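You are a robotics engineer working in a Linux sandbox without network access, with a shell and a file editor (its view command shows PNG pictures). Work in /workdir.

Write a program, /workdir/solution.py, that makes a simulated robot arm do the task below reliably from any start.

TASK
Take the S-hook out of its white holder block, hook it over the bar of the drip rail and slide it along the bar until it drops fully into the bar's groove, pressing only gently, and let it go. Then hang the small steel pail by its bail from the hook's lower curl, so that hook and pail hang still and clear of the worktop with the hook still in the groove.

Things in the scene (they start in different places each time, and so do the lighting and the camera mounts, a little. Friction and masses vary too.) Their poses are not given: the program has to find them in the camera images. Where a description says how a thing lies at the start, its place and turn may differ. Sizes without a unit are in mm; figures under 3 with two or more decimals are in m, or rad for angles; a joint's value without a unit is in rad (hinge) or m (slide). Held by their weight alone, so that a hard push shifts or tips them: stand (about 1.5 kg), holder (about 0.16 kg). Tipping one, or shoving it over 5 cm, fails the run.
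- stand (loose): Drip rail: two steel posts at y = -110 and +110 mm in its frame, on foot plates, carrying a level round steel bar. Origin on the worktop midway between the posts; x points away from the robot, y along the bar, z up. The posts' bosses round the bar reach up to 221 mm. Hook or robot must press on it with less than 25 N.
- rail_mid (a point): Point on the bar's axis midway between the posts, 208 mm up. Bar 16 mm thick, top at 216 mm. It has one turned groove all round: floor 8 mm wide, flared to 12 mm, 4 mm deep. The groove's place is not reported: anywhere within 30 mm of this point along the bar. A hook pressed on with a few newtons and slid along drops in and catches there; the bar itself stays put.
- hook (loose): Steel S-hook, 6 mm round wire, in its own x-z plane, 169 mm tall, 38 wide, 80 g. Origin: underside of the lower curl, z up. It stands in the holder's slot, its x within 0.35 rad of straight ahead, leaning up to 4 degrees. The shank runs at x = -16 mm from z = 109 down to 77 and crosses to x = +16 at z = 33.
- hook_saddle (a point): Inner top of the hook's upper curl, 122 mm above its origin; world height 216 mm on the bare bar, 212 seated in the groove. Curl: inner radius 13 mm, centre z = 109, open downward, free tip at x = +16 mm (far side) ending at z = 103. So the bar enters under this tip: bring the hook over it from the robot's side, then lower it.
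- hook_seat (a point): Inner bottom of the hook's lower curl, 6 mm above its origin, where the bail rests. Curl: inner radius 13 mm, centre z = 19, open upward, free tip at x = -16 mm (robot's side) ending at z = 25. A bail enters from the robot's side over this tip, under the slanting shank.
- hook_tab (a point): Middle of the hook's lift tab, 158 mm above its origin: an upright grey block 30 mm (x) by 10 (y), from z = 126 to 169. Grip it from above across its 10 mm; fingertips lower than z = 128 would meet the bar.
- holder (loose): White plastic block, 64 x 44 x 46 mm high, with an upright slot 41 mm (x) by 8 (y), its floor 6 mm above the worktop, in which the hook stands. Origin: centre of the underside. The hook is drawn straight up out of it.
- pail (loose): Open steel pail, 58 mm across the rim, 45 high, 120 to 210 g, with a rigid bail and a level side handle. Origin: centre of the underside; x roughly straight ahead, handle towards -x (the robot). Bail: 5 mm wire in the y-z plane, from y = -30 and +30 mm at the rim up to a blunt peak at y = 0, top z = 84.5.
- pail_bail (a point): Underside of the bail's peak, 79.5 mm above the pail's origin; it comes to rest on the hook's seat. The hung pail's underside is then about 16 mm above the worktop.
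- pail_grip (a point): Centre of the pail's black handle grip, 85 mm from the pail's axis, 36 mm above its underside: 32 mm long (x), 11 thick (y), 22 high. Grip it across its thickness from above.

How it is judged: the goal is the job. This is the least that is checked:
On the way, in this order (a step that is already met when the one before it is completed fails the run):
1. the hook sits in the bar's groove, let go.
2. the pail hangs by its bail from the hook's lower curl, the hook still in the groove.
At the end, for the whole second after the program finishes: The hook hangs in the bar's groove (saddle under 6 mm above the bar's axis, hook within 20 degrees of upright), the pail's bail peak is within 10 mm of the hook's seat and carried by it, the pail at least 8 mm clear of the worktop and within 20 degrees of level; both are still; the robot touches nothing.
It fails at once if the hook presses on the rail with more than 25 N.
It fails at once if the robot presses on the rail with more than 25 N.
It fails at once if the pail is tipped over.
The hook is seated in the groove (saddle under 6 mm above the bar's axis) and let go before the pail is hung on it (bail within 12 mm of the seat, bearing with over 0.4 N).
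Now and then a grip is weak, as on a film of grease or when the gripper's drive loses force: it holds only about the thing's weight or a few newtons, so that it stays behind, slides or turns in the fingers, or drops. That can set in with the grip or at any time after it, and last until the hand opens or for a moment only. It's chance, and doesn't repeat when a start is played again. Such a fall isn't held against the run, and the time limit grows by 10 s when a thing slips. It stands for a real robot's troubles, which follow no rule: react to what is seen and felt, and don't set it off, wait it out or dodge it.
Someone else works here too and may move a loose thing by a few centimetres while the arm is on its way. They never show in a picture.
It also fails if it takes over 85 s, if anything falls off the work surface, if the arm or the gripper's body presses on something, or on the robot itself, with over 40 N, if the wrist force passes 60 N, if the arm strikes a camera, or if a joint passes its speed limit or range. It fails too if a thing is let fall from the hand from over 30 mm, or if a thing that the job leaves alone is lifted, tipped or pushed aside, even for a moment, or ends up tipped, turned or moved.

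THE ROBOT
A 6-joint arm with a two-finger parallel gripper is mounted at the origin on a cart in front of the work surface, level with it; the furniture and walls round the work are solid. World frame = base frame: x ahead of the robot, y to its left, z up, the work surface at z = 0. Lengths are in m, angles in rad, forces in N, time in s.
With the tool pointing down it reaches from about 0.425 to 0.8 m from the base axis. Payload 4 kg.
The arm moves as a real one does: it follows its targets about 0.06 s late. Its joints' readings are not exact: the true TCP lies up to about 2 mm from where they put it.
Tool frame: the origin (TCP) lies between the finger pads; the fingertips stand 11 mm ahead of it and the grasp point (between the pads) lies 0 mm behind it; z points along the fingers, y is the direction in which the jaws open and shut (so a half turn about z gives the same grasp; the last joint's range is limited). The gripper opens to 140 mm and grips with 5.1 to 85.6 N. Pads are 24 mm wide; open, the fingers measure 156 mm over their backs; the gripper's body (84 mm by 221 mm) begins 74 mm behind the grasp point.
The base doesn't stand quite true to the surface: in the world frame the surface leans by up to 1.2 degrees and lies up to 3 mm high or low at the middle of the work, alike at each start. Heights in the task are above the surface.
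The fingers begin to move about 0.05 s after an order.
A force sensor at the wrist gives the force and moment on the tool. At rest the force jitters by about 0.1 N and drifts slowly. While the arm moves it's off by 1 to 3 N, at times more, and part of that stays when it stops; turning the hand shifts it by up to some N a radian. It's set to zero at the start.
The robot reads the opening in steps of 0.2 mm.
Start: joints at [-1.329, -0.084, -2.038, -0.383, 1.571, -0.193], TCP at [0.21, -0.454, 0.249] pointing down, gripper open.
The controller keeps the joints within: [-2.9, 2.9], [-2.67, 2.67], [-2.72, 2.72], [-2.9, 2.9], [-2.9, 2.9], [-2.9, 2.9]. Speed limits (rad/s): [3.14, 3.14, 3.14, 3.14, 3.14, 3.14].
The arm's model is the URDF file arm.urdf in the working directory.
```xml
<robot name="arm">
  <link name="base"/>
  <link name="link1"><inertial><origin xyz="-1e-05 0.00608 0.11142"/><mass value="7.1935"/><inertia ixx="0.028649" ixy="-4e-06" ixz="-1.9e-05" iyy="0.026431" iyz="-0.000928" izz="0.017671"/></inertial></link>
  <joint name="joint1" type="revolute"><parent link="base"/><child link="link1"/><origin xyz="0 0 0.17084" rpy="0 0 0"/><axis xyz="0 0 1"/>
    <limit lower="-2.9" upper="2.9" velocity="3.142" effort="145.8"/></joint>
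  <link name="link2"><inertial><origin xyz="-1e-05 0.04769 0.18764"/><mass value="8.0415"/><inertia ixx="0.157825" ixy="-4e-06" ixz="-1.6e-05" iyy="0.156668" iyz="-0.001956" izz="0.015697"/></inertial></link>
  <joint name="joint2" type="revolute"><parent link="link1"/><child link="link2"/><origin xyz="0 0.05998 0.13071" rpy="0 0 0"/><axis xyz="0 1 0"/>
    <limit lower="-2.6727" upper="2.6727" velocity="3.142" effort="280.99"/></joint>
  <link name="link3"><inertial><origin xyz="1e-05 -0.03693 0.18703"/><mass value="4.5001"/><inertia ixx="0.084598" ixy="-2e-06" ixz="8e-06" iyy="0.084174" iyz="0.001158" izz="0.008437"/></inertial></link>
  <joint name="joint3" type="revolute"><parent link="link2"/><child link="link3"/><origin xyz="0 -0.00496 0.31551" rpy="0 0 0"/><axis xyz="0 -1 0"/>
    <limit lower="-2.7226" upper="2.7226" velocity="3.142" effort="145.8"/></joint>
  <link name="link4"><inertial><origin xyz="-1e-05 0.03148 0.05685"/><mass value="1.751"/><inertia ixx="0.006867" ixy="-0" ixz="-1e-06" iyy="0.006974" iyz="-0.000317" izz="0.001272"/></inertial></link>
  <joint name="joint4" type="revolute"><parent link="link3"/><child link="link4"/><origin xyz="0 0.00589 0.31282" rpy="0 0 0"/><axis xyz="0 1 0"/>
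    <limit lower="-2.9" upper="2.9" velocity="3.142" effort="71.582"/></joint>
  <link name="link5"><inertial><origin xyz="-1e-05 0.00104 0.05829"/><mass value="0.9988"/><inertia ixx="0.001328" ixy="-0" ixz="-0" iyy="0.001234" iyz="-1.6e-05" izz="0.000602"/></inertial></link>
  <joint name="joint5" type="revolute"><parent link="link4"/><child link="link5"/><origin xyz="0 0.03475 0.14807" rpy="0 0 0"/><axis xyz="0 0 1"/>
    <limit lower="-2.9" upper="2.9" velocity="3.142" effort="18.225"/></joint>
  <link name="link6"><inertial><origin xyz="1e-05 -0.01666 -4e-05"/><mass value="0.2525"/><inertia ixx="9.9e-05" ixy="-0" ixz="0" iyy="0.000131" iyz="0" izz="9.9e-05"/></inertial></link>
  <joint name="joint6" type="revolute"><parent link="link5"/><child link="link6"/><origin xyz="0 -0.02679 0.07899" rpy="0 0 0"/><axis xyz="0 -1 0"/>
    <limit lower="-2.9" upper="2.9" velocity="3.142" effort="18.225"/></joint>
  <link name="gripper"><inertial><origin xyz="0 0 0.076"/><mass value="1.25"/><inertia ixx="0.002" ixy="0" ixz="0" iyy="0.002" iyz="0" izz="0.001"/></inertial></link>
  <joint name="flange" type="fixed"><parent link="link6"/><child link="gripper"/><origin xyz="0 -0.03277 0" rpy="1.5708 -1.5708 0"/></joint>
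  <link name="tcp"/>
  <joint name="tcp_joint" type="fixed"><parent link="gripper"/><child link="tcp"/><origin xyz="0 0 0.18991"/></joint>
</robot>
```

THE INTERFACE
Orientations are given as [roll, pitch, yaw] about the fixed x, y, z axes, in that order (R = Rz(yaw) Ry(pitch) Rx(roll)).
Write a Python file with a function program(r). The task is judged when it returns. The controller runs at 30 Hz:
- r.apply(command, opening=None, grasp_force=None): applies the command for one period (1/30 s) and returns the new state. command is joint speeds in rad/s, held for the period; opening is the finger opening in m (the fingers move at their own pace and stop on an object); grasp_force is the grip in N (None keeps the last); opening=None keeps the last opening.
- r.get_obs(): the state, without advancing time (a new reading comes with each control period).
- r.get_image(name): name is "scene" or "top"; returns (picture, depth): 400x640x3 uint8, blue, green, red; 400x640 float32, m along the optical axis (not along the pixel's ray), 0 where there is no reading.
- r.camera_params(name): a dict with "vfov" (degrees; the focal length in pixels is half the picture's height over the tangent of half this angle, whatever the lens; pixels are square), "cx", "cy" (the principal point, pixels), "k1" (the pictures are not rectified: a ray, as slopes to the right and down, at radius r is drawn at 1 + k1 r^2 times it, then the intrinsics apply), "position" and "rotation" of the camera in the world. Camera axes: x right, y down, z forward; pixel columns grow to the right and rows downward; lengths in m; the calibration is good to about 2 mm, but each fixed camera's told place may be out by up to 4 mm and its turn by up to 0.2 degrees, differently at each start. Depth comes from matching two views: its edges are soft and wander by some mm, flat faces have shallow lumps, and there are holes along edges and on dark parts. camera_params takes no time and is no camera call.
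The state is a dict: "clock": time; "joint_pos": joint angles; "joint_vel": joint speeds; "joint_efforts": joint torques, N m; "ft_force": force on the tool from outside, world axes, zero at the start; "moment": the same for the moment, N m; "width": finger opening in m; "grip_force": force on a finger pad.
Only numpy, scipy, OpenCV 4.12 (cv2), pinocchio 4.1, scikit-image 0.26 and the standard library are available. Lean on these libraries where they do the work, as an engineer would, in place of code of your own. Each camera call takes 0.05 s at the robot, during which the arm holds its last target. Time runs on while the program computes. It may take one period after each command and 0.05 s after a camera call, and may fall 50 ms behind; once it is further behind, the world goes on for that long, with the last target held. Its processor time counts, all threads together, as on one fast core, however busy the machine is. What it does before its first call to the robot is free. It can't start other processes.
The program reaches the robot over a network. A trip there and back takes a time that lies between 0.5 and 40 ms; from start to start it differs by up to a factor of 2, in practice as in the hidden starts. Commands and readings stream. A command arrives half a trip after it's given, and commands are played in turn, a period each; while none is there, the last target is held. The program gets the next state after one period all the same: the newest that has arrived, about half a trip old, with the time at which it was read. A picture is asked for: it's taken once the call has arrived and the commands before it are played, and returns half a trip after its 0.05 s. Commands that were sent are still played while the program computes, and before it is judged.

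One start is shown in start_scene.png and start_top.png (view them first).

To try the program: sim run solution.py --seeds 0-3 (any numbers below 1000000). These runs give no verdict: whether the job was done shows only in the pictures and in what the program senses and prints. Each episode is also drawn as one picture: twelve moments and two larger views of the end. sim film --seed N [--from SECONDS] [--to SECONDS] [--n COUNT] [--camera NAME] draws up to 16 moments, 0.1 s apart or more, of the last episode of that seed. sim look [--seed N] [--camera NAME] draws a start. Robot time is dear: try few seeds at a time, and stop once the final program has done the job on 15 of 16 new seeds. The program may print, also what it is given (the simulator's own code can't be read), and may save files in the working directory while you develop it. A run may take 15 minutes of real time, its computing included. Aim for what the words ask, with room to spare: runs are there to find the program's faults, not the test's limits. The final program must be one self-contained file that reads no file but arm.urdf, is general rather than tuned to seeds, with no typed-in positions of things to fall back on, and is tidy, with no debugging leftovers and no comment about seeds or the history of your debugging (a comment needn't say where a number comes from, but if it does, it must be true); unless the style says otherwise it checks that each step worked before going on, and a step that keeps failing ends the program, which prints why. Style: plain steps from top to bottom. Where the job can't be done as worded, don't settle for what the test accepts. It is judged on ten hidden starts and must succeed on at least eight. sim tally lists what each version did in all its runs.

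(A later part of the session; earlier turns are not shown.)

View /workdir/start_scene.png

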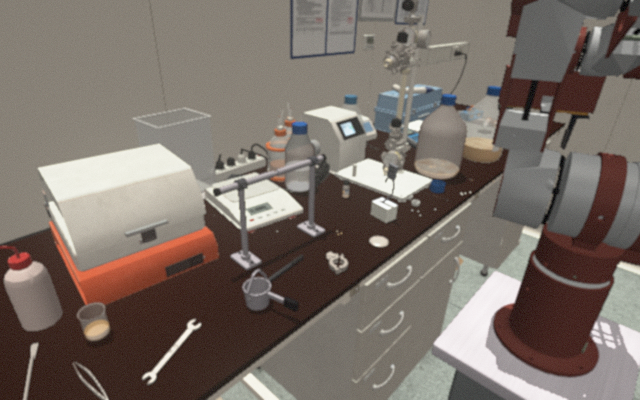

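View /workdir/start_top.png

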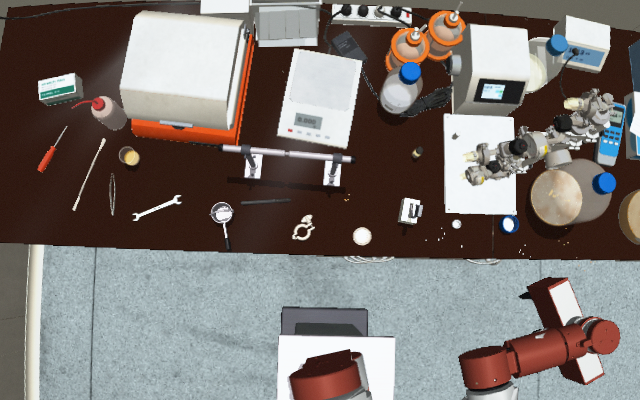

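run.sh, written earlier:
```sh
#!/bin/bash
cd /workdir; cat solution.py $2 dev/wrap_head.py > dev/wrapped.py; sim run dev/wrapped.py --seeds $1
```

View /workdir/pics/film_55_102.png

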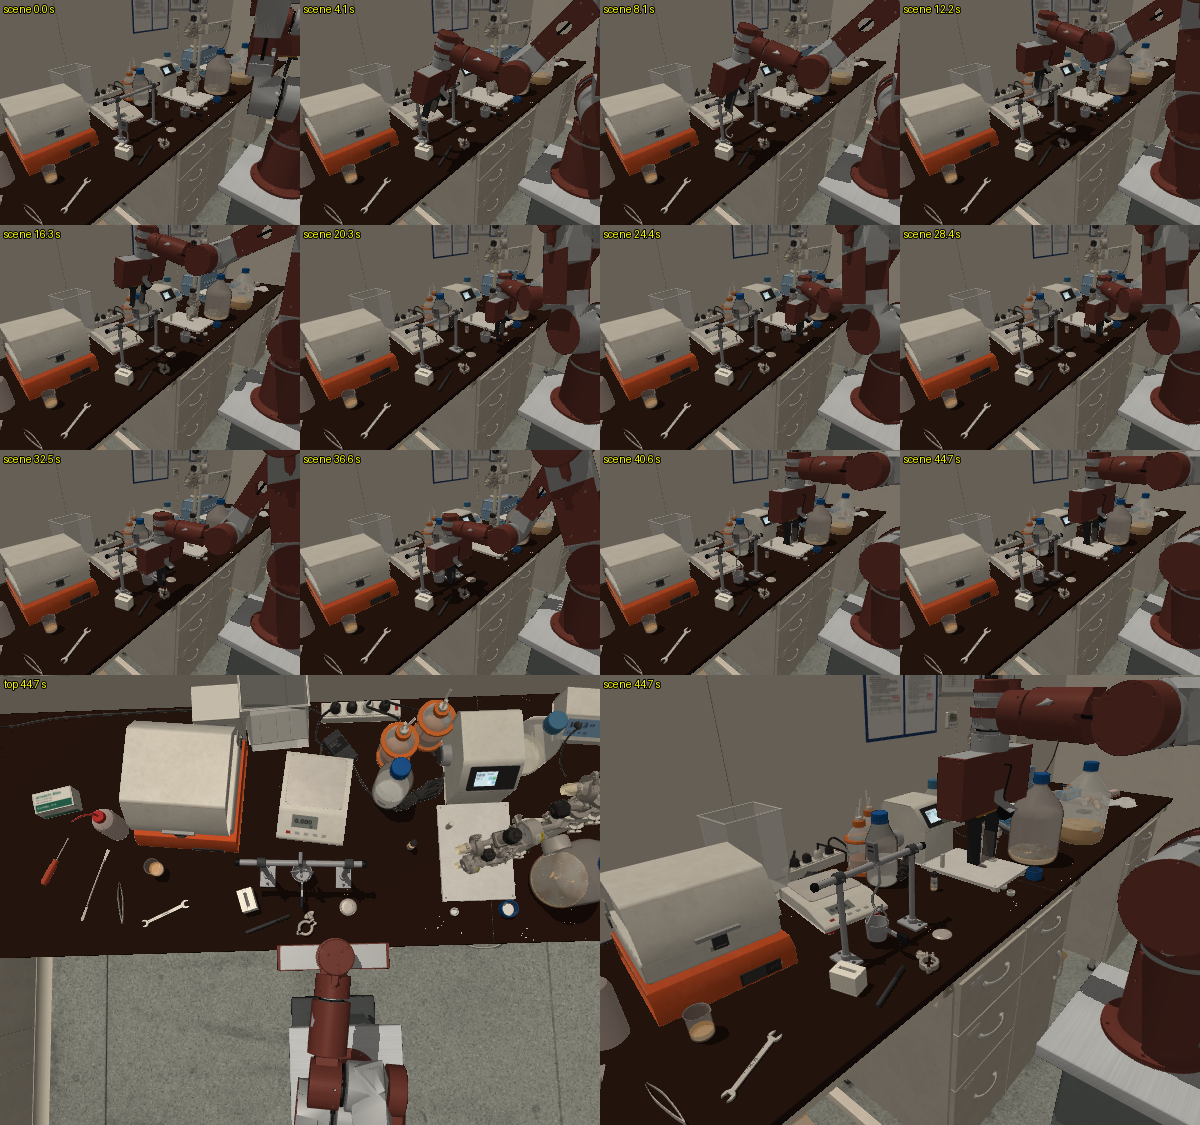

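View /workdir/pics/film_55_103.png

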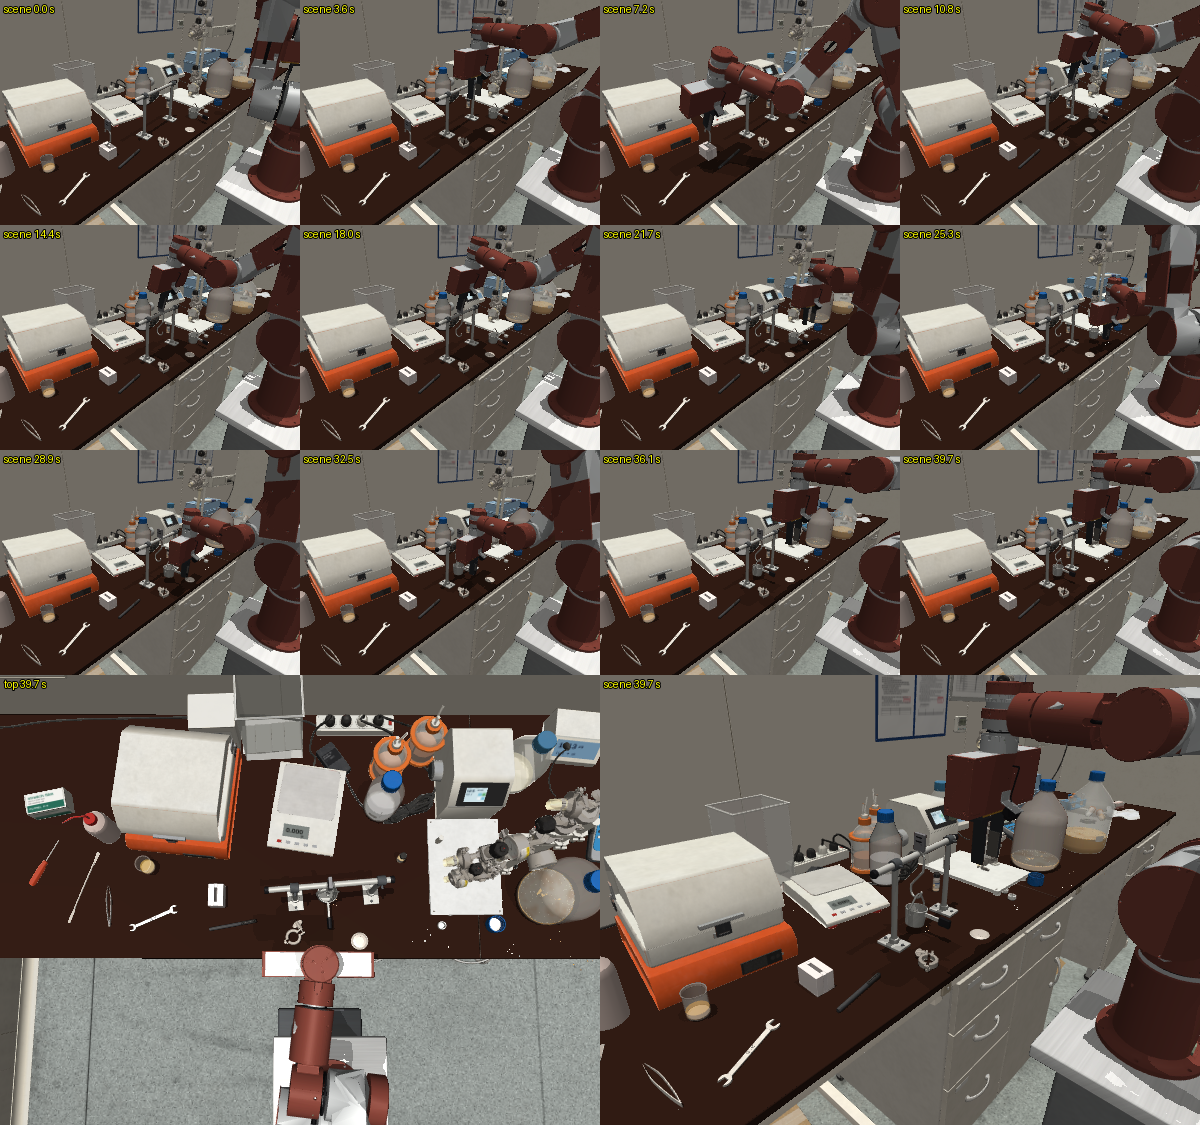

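```bash
cd /workdir; sim run solution.py --seeds 104-109
```

```text
seed 104: ran (43.88 s, 1.01 s of it while the program computed)
  peaks (forces smoothed over 0.04 s; joint_speed as a share of its limit): {'wrist_N': 4.9, 'joint_speed': 0.58}
  printed:
    The hook hangs in the groove at 18.2 s.
    At 23.7 s the pail slipped in the fingers; setting it down to grip it again.
    Done: the hook is in the groove and the pail hangs still from it.
seed 105: ran (43.9 s, 3.57 s of it while the program computed)
  peaks (forces smoothed over 0.04 s; joint_speed as a share of its limit): {'wrist_N': 10.66, 'joint_speed': 0.56}; upsets: ['stand was moved 29 mm at 26.6 s']
  printed:
    The hook hangs in the groove at 18.6 s.
    The stand has been moved.
    Setback at 33.6 s: the hook has left the groove, so the pail is put back.
    Setback at 36.3 s: the hook is nowhere to be seen.
    Setback at 37.5 s: the hook is nowhere to be seen.
    Setback at 38.8 s: the hook is nowhere to be seen.
    Setback at 40.0 s: the hook is nowhere to be seen.
    Setback at 41.1 s: the hook is nowhere to be seen.
    Giving up: the hook is not in the groove after 5 tries.
seed 106: ran (37.56 s, 1.2 s of it while the program computed)
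  peaks (forces smoothed over 0.04 s; joint_speed as a share of its limit): {'wrist_N': 4.55, 'joint_speed': 0.56}
  printed:
    The hook hangs in the groove at 18.4 s.
    Done: the hook is in the groove and the pail hangs still from it.
seed 107: ran (42.09 s, 1.22 s of it while the program computed)
  peaks (forces smoothed over 0.04 s; joint_speed as a share of its limit): {'wrist_N': 4.6, 'joint_speed': 0.65}
  printed:
    The hook hangs in the groove at 18.4 s.
    Done: the hook is in the groove and the pail hangs still from it.
seed 108: ran (42.66 s, 1.23 s of it while the program computed)
  peaks (forces smoothed over 0.04 s; joint_speed as a share of its limit): {'wrist_N': 4.77, 'joint_speed': 0.54}; upsets: ['stand was moved 27 mm at 10.4 s']
  printed:
    The hook is not clear over the bar; backing off.
    The stand has been moved.
    The hook hangs in the groove at 23.0 s.
    Done: the hook is in the groove and the pail hangs still from it.
seed 109: ran (39.94 s, 0.96 s of it while the program computed)
  peaks (forces smoothed over 0.04 s; joint_speed as a share of its limit): {'wrist_N': 4.58, 'joint_speed': 0.51}
  printed:
    The hook hangs in the groove at 18.9 s.
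    Done: the hook is in the groove and the pail hangs still from it.
seed 104 drawn, picture: /workdir/pics/film_61_104.png
seed 105 drawn, picture: /workdir/pics/film_61_105.png
seed 106 drawn, picture: /workdir/pics/film_61_106.png
seed 107 drawn, picture: /workdir/pics/film_61_107.png
seed 108 drawn, picture: /workdir/pics/film_61_108.png
seed 109 drawn, picture: /workdir/pics/film_61_109.png
6 run
```

View /workdir/pics/film_61_105.png

```bash
cd /workdir; sim film --seed 105 --from 25.5 --to 33 --n 16 --camera scene; cat dev/run.sh; ls dev
```

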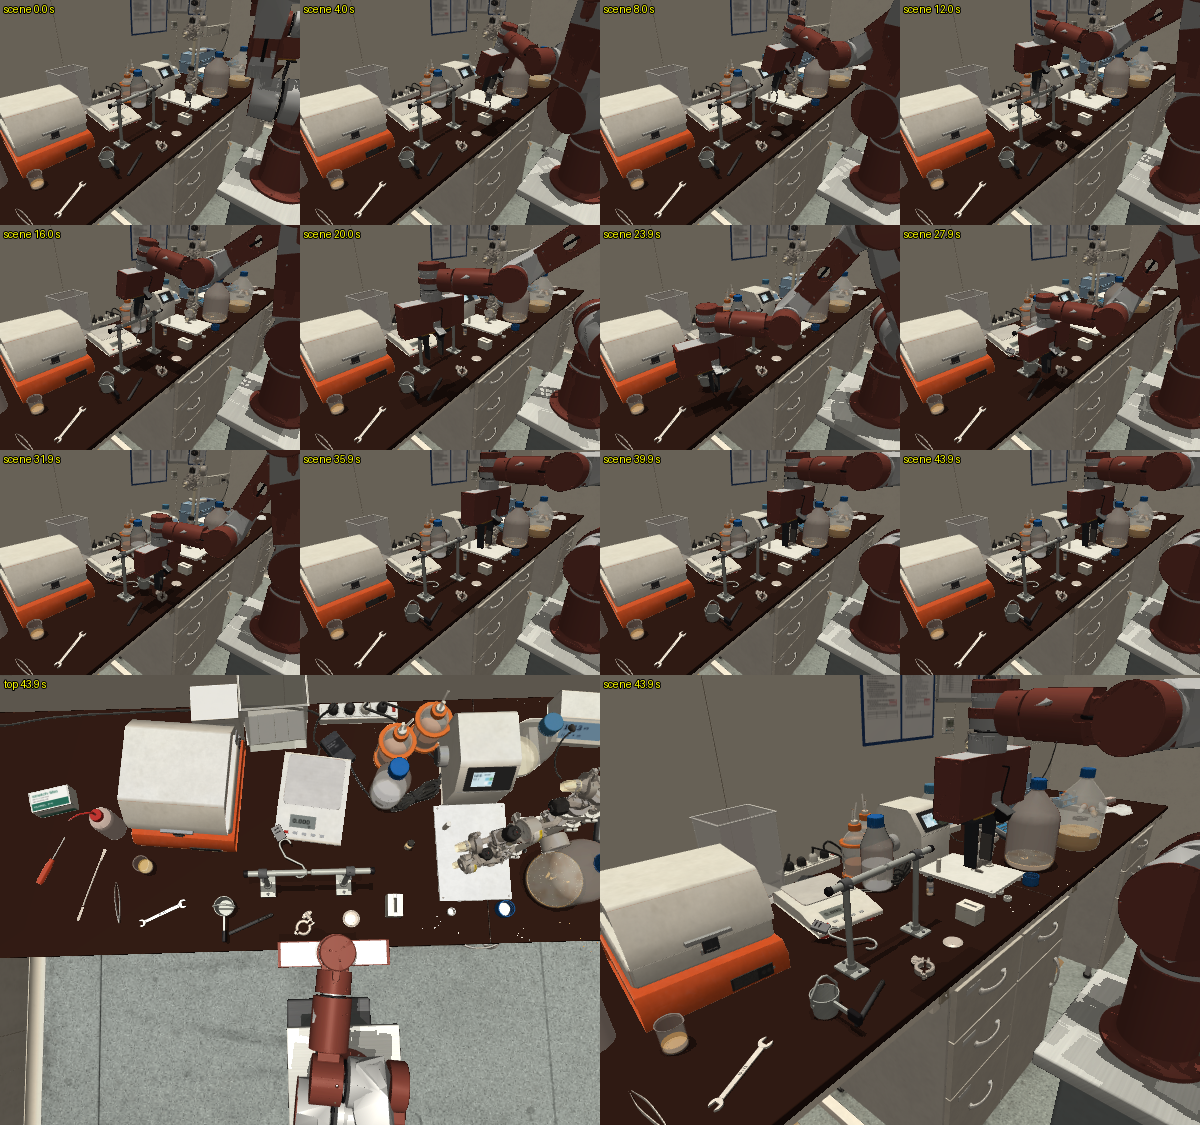

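```text
picture: /workdir/pics/part_4_105.png
#!/bin/bash
cd /workdir; cat solution.py $2 dev/wrap_head.py > dev/wrapped.py; sim run dev/wrapped.py --seeds $1
cap.py
ed.py
fits.py
fold.py
inject.py
lib.py
mv.py
ov.py
plot.py
run.sh
show.py
t1.py
t2.py
t3.py
t4.py
t5.py
t6.py
t7.py
t8.py
v1.py
v1_solution.py
v2.py
v3.py
v4.py
vis.py
wrap_head.py
wrapped.py
```

View /workdir/pics/part_4_105.png

```bash
cd /workdir; sim film --seed 105 --from 26.3 --to 27.9 --n 16 --camera top; cat dev/wrap_head.py dev/inject.py; cat dev/t7.py; cat dev/lib.py; ls logs 2>/dev/null | head -80
```

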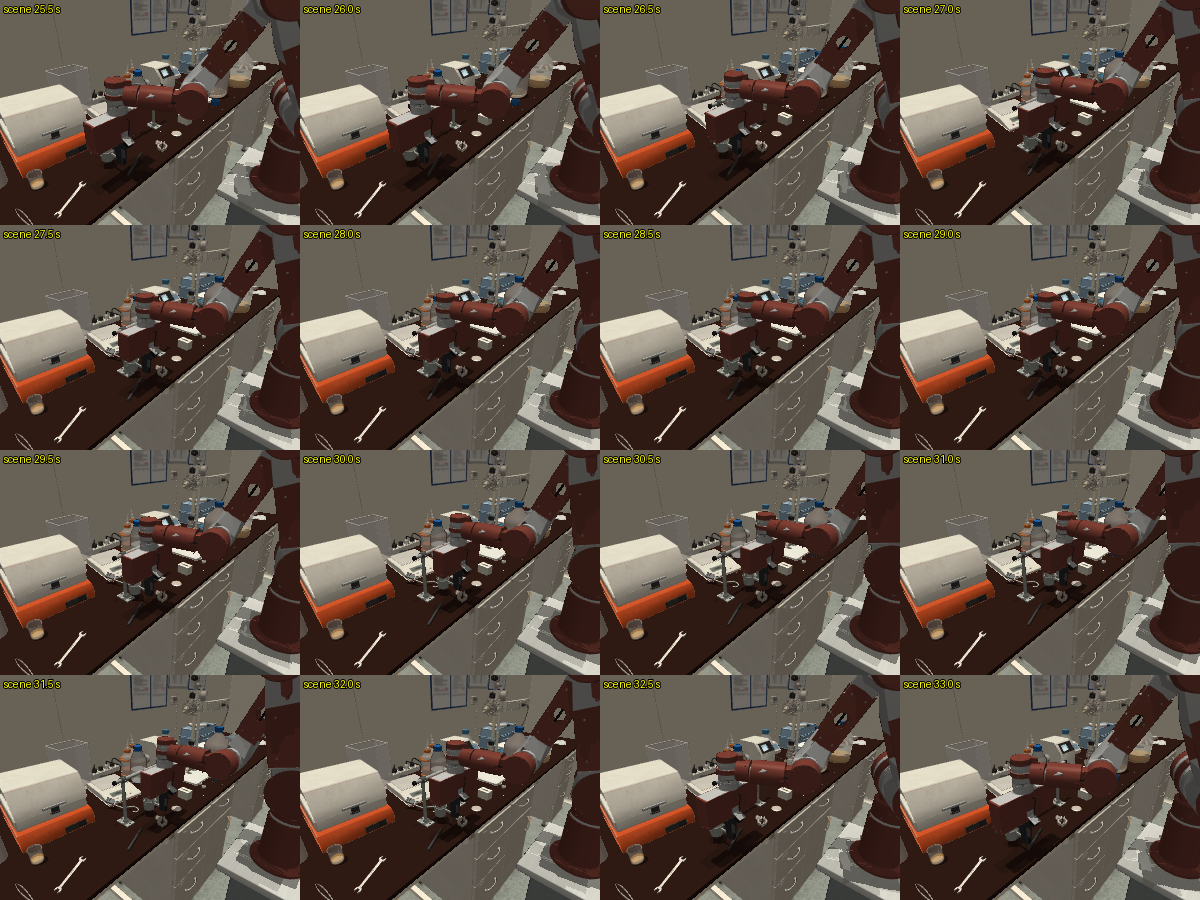

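```text
picture: /workdir/pics/part_5_105.png

import pickle as _pk, time as _time
_LOG=dict(steps=[],fits=[],shots=[]); _program=program; _fit=fit; _look=Eyes.look
def fit(views,shape,*a,**k):
    out=_fit(views,shape,*a,**k)
    name=[n for n,v in globals().items() if v is shape]
    _LOG['fits'].append((_LOG['steps'][-1][0]['clock'] if _LOG['steps'] else 0,name[0] if name else '?',[(v.idx,v.camera.frame.copy()) for v in views],out[0].copy(),out[1]))
    return out
def _l(self,*a,**k):
    vs=_look(self,*a,**k)
    for v in vs:
        v.idx=len(_LOG['shots']); _LOG['shots'].append(([n for n,c in self.cameras.items() if c is v.camera][0],v.picture,v.depth,self.r.get_obs(),v.camera.frame.copy()))
    return vs
Eyes.look=_l
_step=Arm.step
def _s(self,*a,**k):
    _step(self,*a,**k); _LOG['steps'].append((self.state,self.joints.copy(),self.load(1)[0],self.base,self.load(1)[1]))
    if self.state['clock']>98: raise GiveUp('dev: out of time')
Arm.step=_s
def program(r):
    try: _program(r)
    finally:
        _LOG['cams']={n:r.camera_params(n) for n in ('top','scene')}
        key='%04d'%(int(abs(_LOG['cams']['top']['position'][0])*1e7)%10000); print('LOG',key)
        sh=[(n,np.rint(p).astype(np.uint8),(d*1e4).clip(0,65000).astype(np.uint16),o,f) for n,p,d,o,f in _LOG.pop('shots')]; _LOG['parts']=(len(sh)+9)//10
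        for i in range(_LOG['parts']): _pk.dump(sh[i*10:i*10+10],open(f'/workdir/data/shots_{key}_{i}.pkl','wb'))
        _pk.dump(_LOG,open(f'/workdir/data/log_{key}.pkl','wb'))
_refine=refine
def refine(views,shape,*a,**k):
    n=len(_LOG['fits']); out=_refine(views,shape,*a,**k)
    fs=sorted(_LOG['fits'][n:],key=lambda f:-f[4]); _LOG['fits'][n:]=[fs[0]+([round(float(f[4]),2) for f in fs[1:]],)]
    return out

_SC={'5042':'drop_mid','7746':'drop_mid','0987':'bare_bar','1494':'weak_thread25','8167':'weak_thread8','1395':'moved','7743':'drop_pail','4074':'drop_stage','5139':'drop_lift','7877':'drop_mid','1821':'drop_stage'}
_I=dict(done=False,n=0,rail=None,sc=None,phase=None)
_sv=survey
def survey(arm,eyes):
    _I['sc']=_SC.get('%04d'%(int(abs(arm.r.camera_params('top')['position'][0])*1e7)%10000)); print('SCENARIO',_I['sc'])
    out=_sv(arm,eyes); _I['rail']=out[0]; return out
_st0=Arm.step
def _inj(self,tool=None,**grip):
    sc=_I['sc']
    if _I['rail'] and not _I['done'] and self.is_holding() and self.thickness:
        x,y,z=offset(_I['rail'].stand,self.tool); hook=self.thickness==10; g=None
        if sc=='drop_mid' and hook and z>215 and abs(y)<150: g=dict(opening=.02)
        if sc=='drop_stage' and hook and z>270 and abs(y)<50: g=dict(opening=.02)
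        if sc=='drop_lift' and hook and z>185: g=dict(opening=.02)
        if sc=='weak_thread25' and not hook and abs(y)<50 and x>-85-25: g=dict(grasp_force=5.1)
        if sc=='weak_thread8' and not hook and abs(y)<50 and x>-85-8: g=dict(grasp_force=5.1)
        if sc=='drop_pail' and not hook and abs(y)<120: g=dict(opening=.02)
        if g: print('INJECT',round(self.state['clock'],1)); _I['done']=True; _I['n']=10 if 'opening' in g else 0; grip=g
    elif _I['n']:
        _I['n']-=1
        if _I['n']==0 and not grip: grip=dict(opening=0.)
    _st0(self,tool,**grip)
Arm.step=_inj
_fd=find; _seen=set()
def find(views,shape,**k):
    T=_fd(views,shape,**k)
    if _I['sc']=='moved' and shape is PAIL and shape not in _seen: _seen.add(shape); return shifted(T,-15,20)
    return T

_sl=slide_into_groove
def slide_into_groove(arm,rail,held):
    if _I['sc']=='bare_bar' and not _I['done']:
        _I['done']=True; arm.touch_down(10,1.); raise Setback('INJECT let go on the bare bar')
    _sl(arm,rail,held)
from show import *
from solution import *
import cv2
rows=[]
for key in sys.argv[1:]:
    L=load(key); n=len(L['shots']); V=[view(L,n-2),view(L,n-1)]; st=[f for f in L['fits'] if f[1]=='STAND'][-1][3]
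    h=find_hook_lying(V); ob=find_obstacles(V,st); print(s6(st),s6(h),s6(flat_grip(h)))
    im=np.zeros((480,1000,3),np.uint8)
    for p in ob: cv2.circle(im,(int(550-p[1]*1e3),int(780-p[0]*1e3)),1,(0,255,0) if p[2]<.02 else (0,0,255),-1)
    for p in carry(h,HOOK.samples[:,:3]): cv2.circle(im,(int(550-p[1]*1e3),int(780-p[0]*1e3)),1,(255,255,255),-1)
    rows.append(np.hstack([overlay(v,[(HOOK,h)],120) for v in V]+[im]))
cv2.imwrite('pics/b.png',np.vstack(rows))
import numpy as np, pickle, glob, cv2
from scipy.spatial.transform import Rotation as Rot
class Cam:
    def __init__(s,p):
        s.f=200/np.tan(np.radians(p['vfov'])/2); s.c=np.array([p['cx'],p['cy']]); s.k=p['k1']
        s.t=np.array(p['position']); s.R=Rot.from_euler('xyz',p['rotation']).as_matrix()
    def proj(s,P):
        q=(np.asarray(P)-s.t)@s.R; u=q[...,:2]/q[...,2:]
        return s.c+s.f*u*(1+s.k*(u**2).sum(-1,keepdims=True))
    def rays(s,uv):
        d=(uv-s.c)/s.f; u=d.copy()
        for i in range(12): u=d/(1+s.k*(u**2).sum(-1,keepdims=True))
        return np.concatenate([u,np.ones_like(u[...,:1])],-1)@s.R.T
    def cloud(s,D):
        uv=np.stack(np.meshgrid(np.arange(640.),np.arange(400.)),-1)
        return s.t+s.rays(uv)*D[...,None]
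caps=[pickle.load(open(f,'rb')) for f in sorted(glob.glob('/workdir/data/cap_*'))]
```

View /workdir/pics/part_5_105.png

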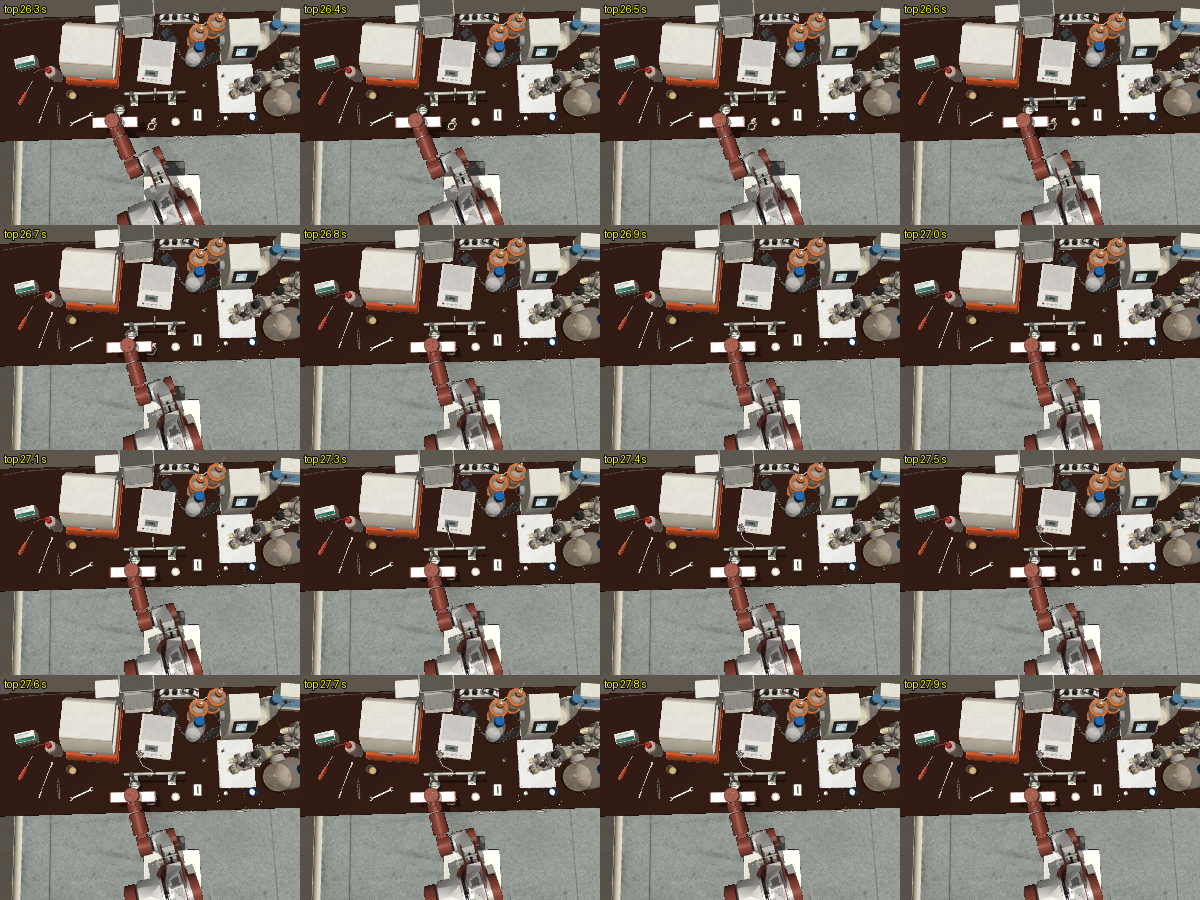

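```bash
cd /workdir; sim run solution.py --seeds 110-115; sim tally | tail -3
```

```text
seed 110: ran (40.34 s, 1.01 s of it while the program computed)
  peaks (forces smoothed over 0.04 s; joint_speed as a share of its limit): {'wrist_N': 6.01, 'joint_speed': 0.57}
  printed:
    The hook hangs in the groove at 20.7 s.
    Done: the hook is in the groove and the pail hangs still from it.
seed 111: ran (38.66 s, 1.13 s of it while the program computed)
  peaks (forces smoothed over 0.04 s; joint_speed as a share of its limit): {'wrist_N': 4.55, 'joint_speed': 0.56}
  printed:
    The hook hangs in the groove at 19.6 s.
    Done: the hook is in the groove and the pail hangs still from it.
seed 112: ran (39.61 s, 1.0 s of it while the program computed)
  peaks (forces smoothed over 0.04 s; joint_speed as a share of its limit): {'wrist_N': 4.54, 'joint_speed': 0.59}
  printed:
    The hook hangs in the groove at 19.8 s.
    Done: the hook is in the groove and the pail hangs still from it.
seed 113: ran (38.32 s, 1.18 s of it while the program computed)
  peaks (forces smoothed over 0.04 s; joint_speed as a share of its limit): {'wrist_N': 5.91, 'joint_speed': 0.59}
  printed:
    The hook hangs in the groove at 19.3 s.
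    Done: the hook is in the groove and the pail hangs still from it.
seed 114: ran (37.43 s, 1.02 s of it while the program computed)
  peaks (forces smoothed over 0.04 s; joint_speed as a share of its limit): {'wrist_N': 4.56, 'joint_speed': 0.59}
  printed:
    The hook hangs in the groove at 18.3 s.
    Done: the hook is in the groove and the pail hangs still from it.
seed 115: ran (40.33 s, 1.19 s of it while the program computed)
  peaks (forces smoothed over 0.04 s; joint_speed as a share of its limit): {'wrist_N': 5.2, 'joint_speed': 0.55}
  printed:
    The hook hangs in the groove at 18.4 s.
    Done: the hook is in the groove and the pail hangs still from it.
seed 110 drawn, picture: /workdir/pics/film_67_110.png
seed 111 drawn, picture: /workdir/pics/film_67_111.png
seed 112 drawn, picture: /workdir/pics/film_67_112.png
seed 113 drawn, picture: /workdir/pics/film_67_113.png
seed 114 drawn, picture: /workdir/pics/film_67_114.png
seed 115 drawn, picture: /workdir/pics/film_67_115.png
6 run
version 11, dev/wrapped.py: 1 runs, on seeds 0; peak wrist force 4 N, highest fall 0 mm, largest shift of a thing to be left alone 0 mm
version 12, dev/wrapped.py: 5 runs, on seeds 1-2,12,15,19; peak wrist force 7 N, highest fall 98 mm, largest shift of a thing to be left alone 4 mm
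version 13, solution.py as it stands: 16 runs, on seeds 100-115; peak wrist force 11 N, highest fall 53 mm, largest shift of a thing to be left alone 2 mm
```

```bash
cd /workdir; python3 - <<'E'
import cv2,glob,numpy as np
t=[]
for s in range(100,116):
    im=cv2.imread(glob.glob(f'pics/film_*_{s}.png')[0])[815:1015,790:990]
    im=cv2.resize(im,None,fx=2,fy=2,interpolation=cv2.INTER_CUBIC)
    im=(255*(im/255.)**0.7).astype(np.uint8)
    cv2.putText(im,str(s),(5,22),0,.7,(0,255,255),2); t.append(im)
cv2.imwrite('pics/ends.png',np.vstack([np.hstack(t[i:i+4]) for i in range(0,16,4)]))
E
grep -n -i -E "seed|debug|todo|open\(" solution.py; wc -l solution.py
```

View /workdir/pics/ends.png

```text
1082 solution.py
```

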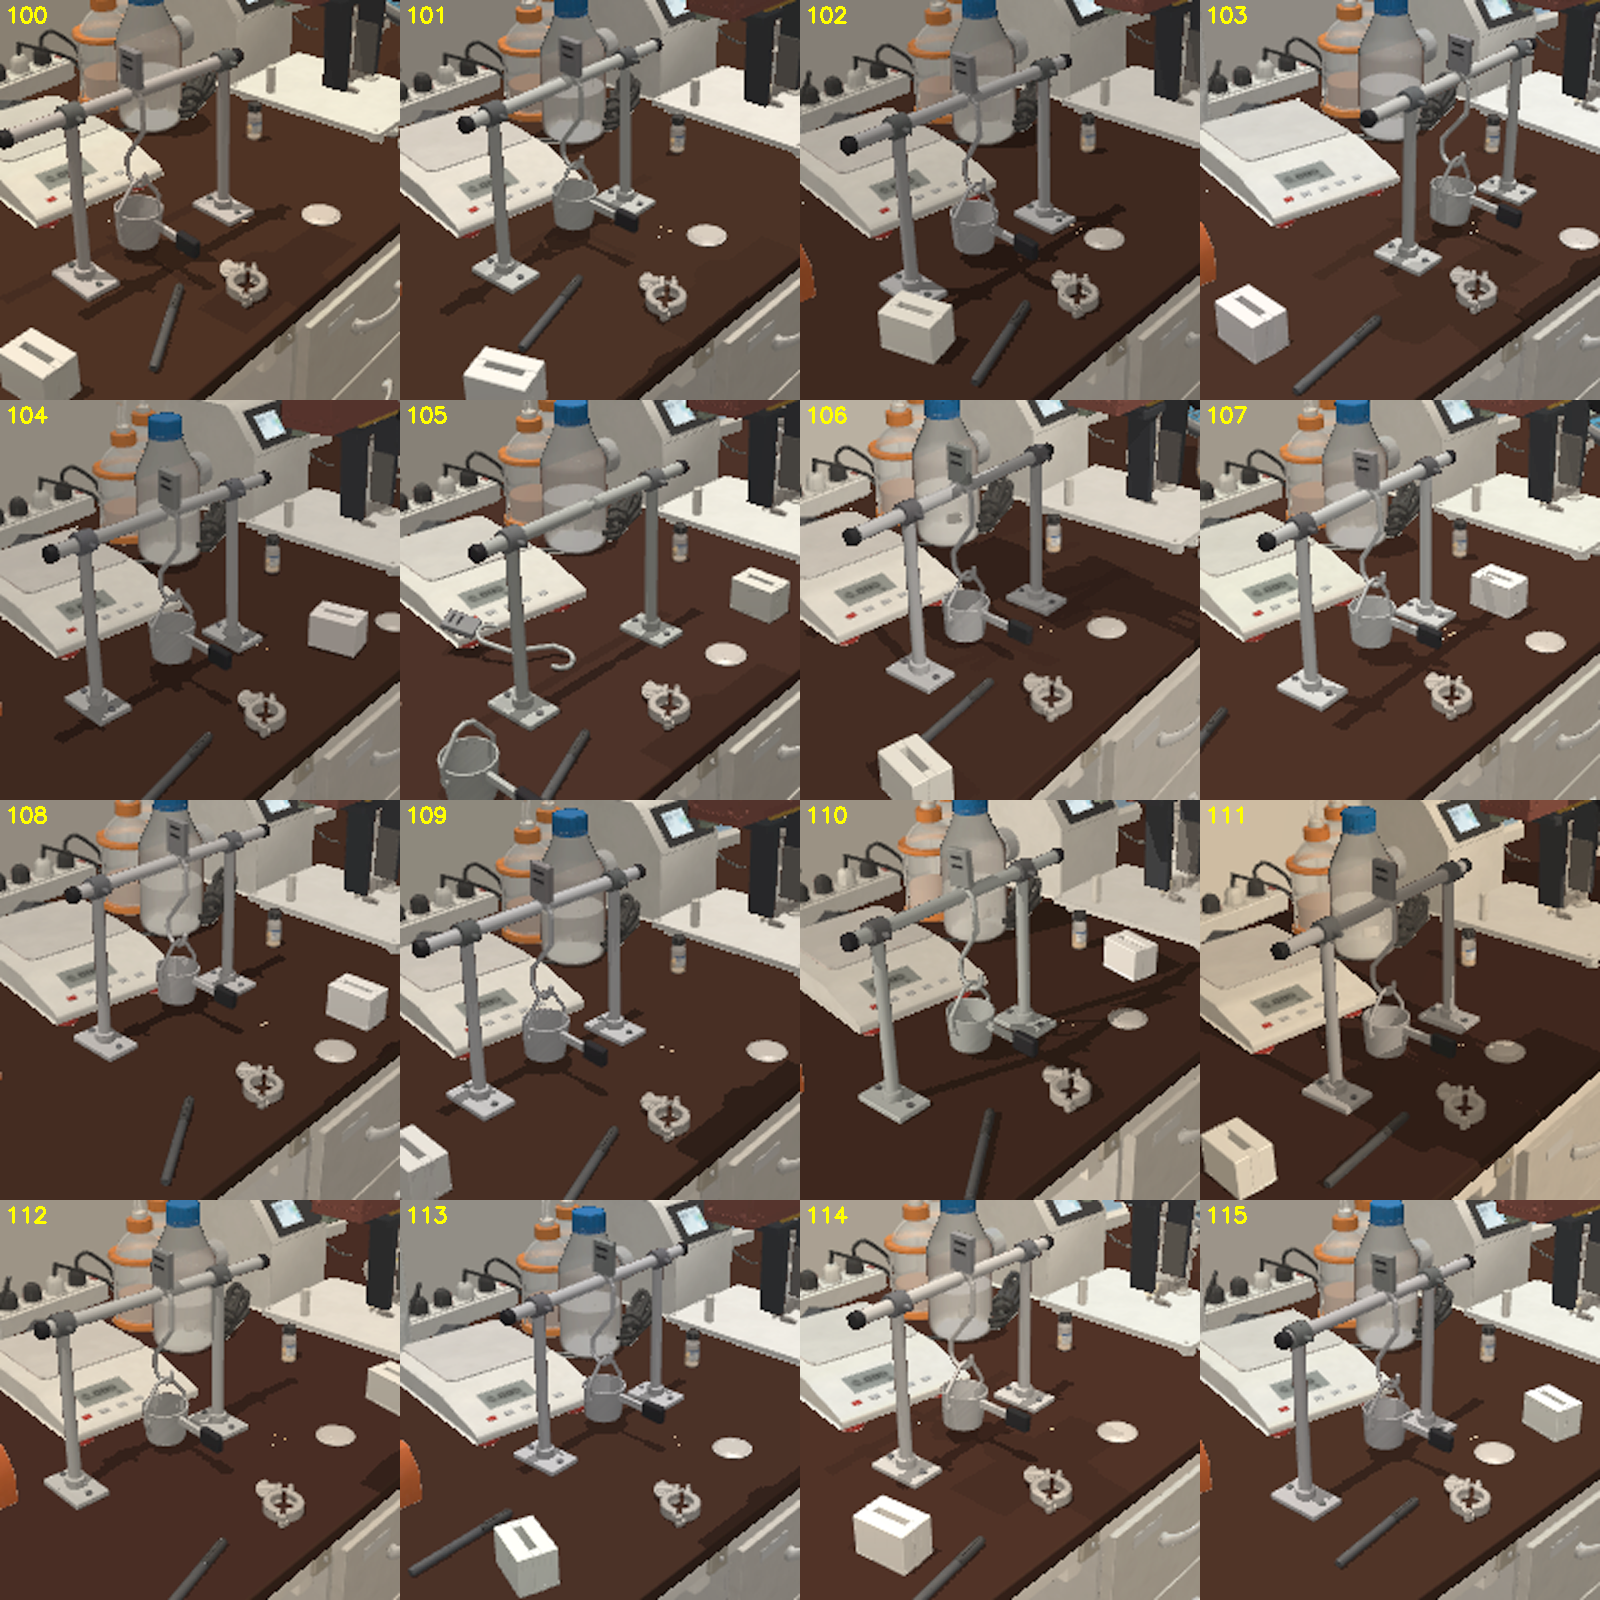

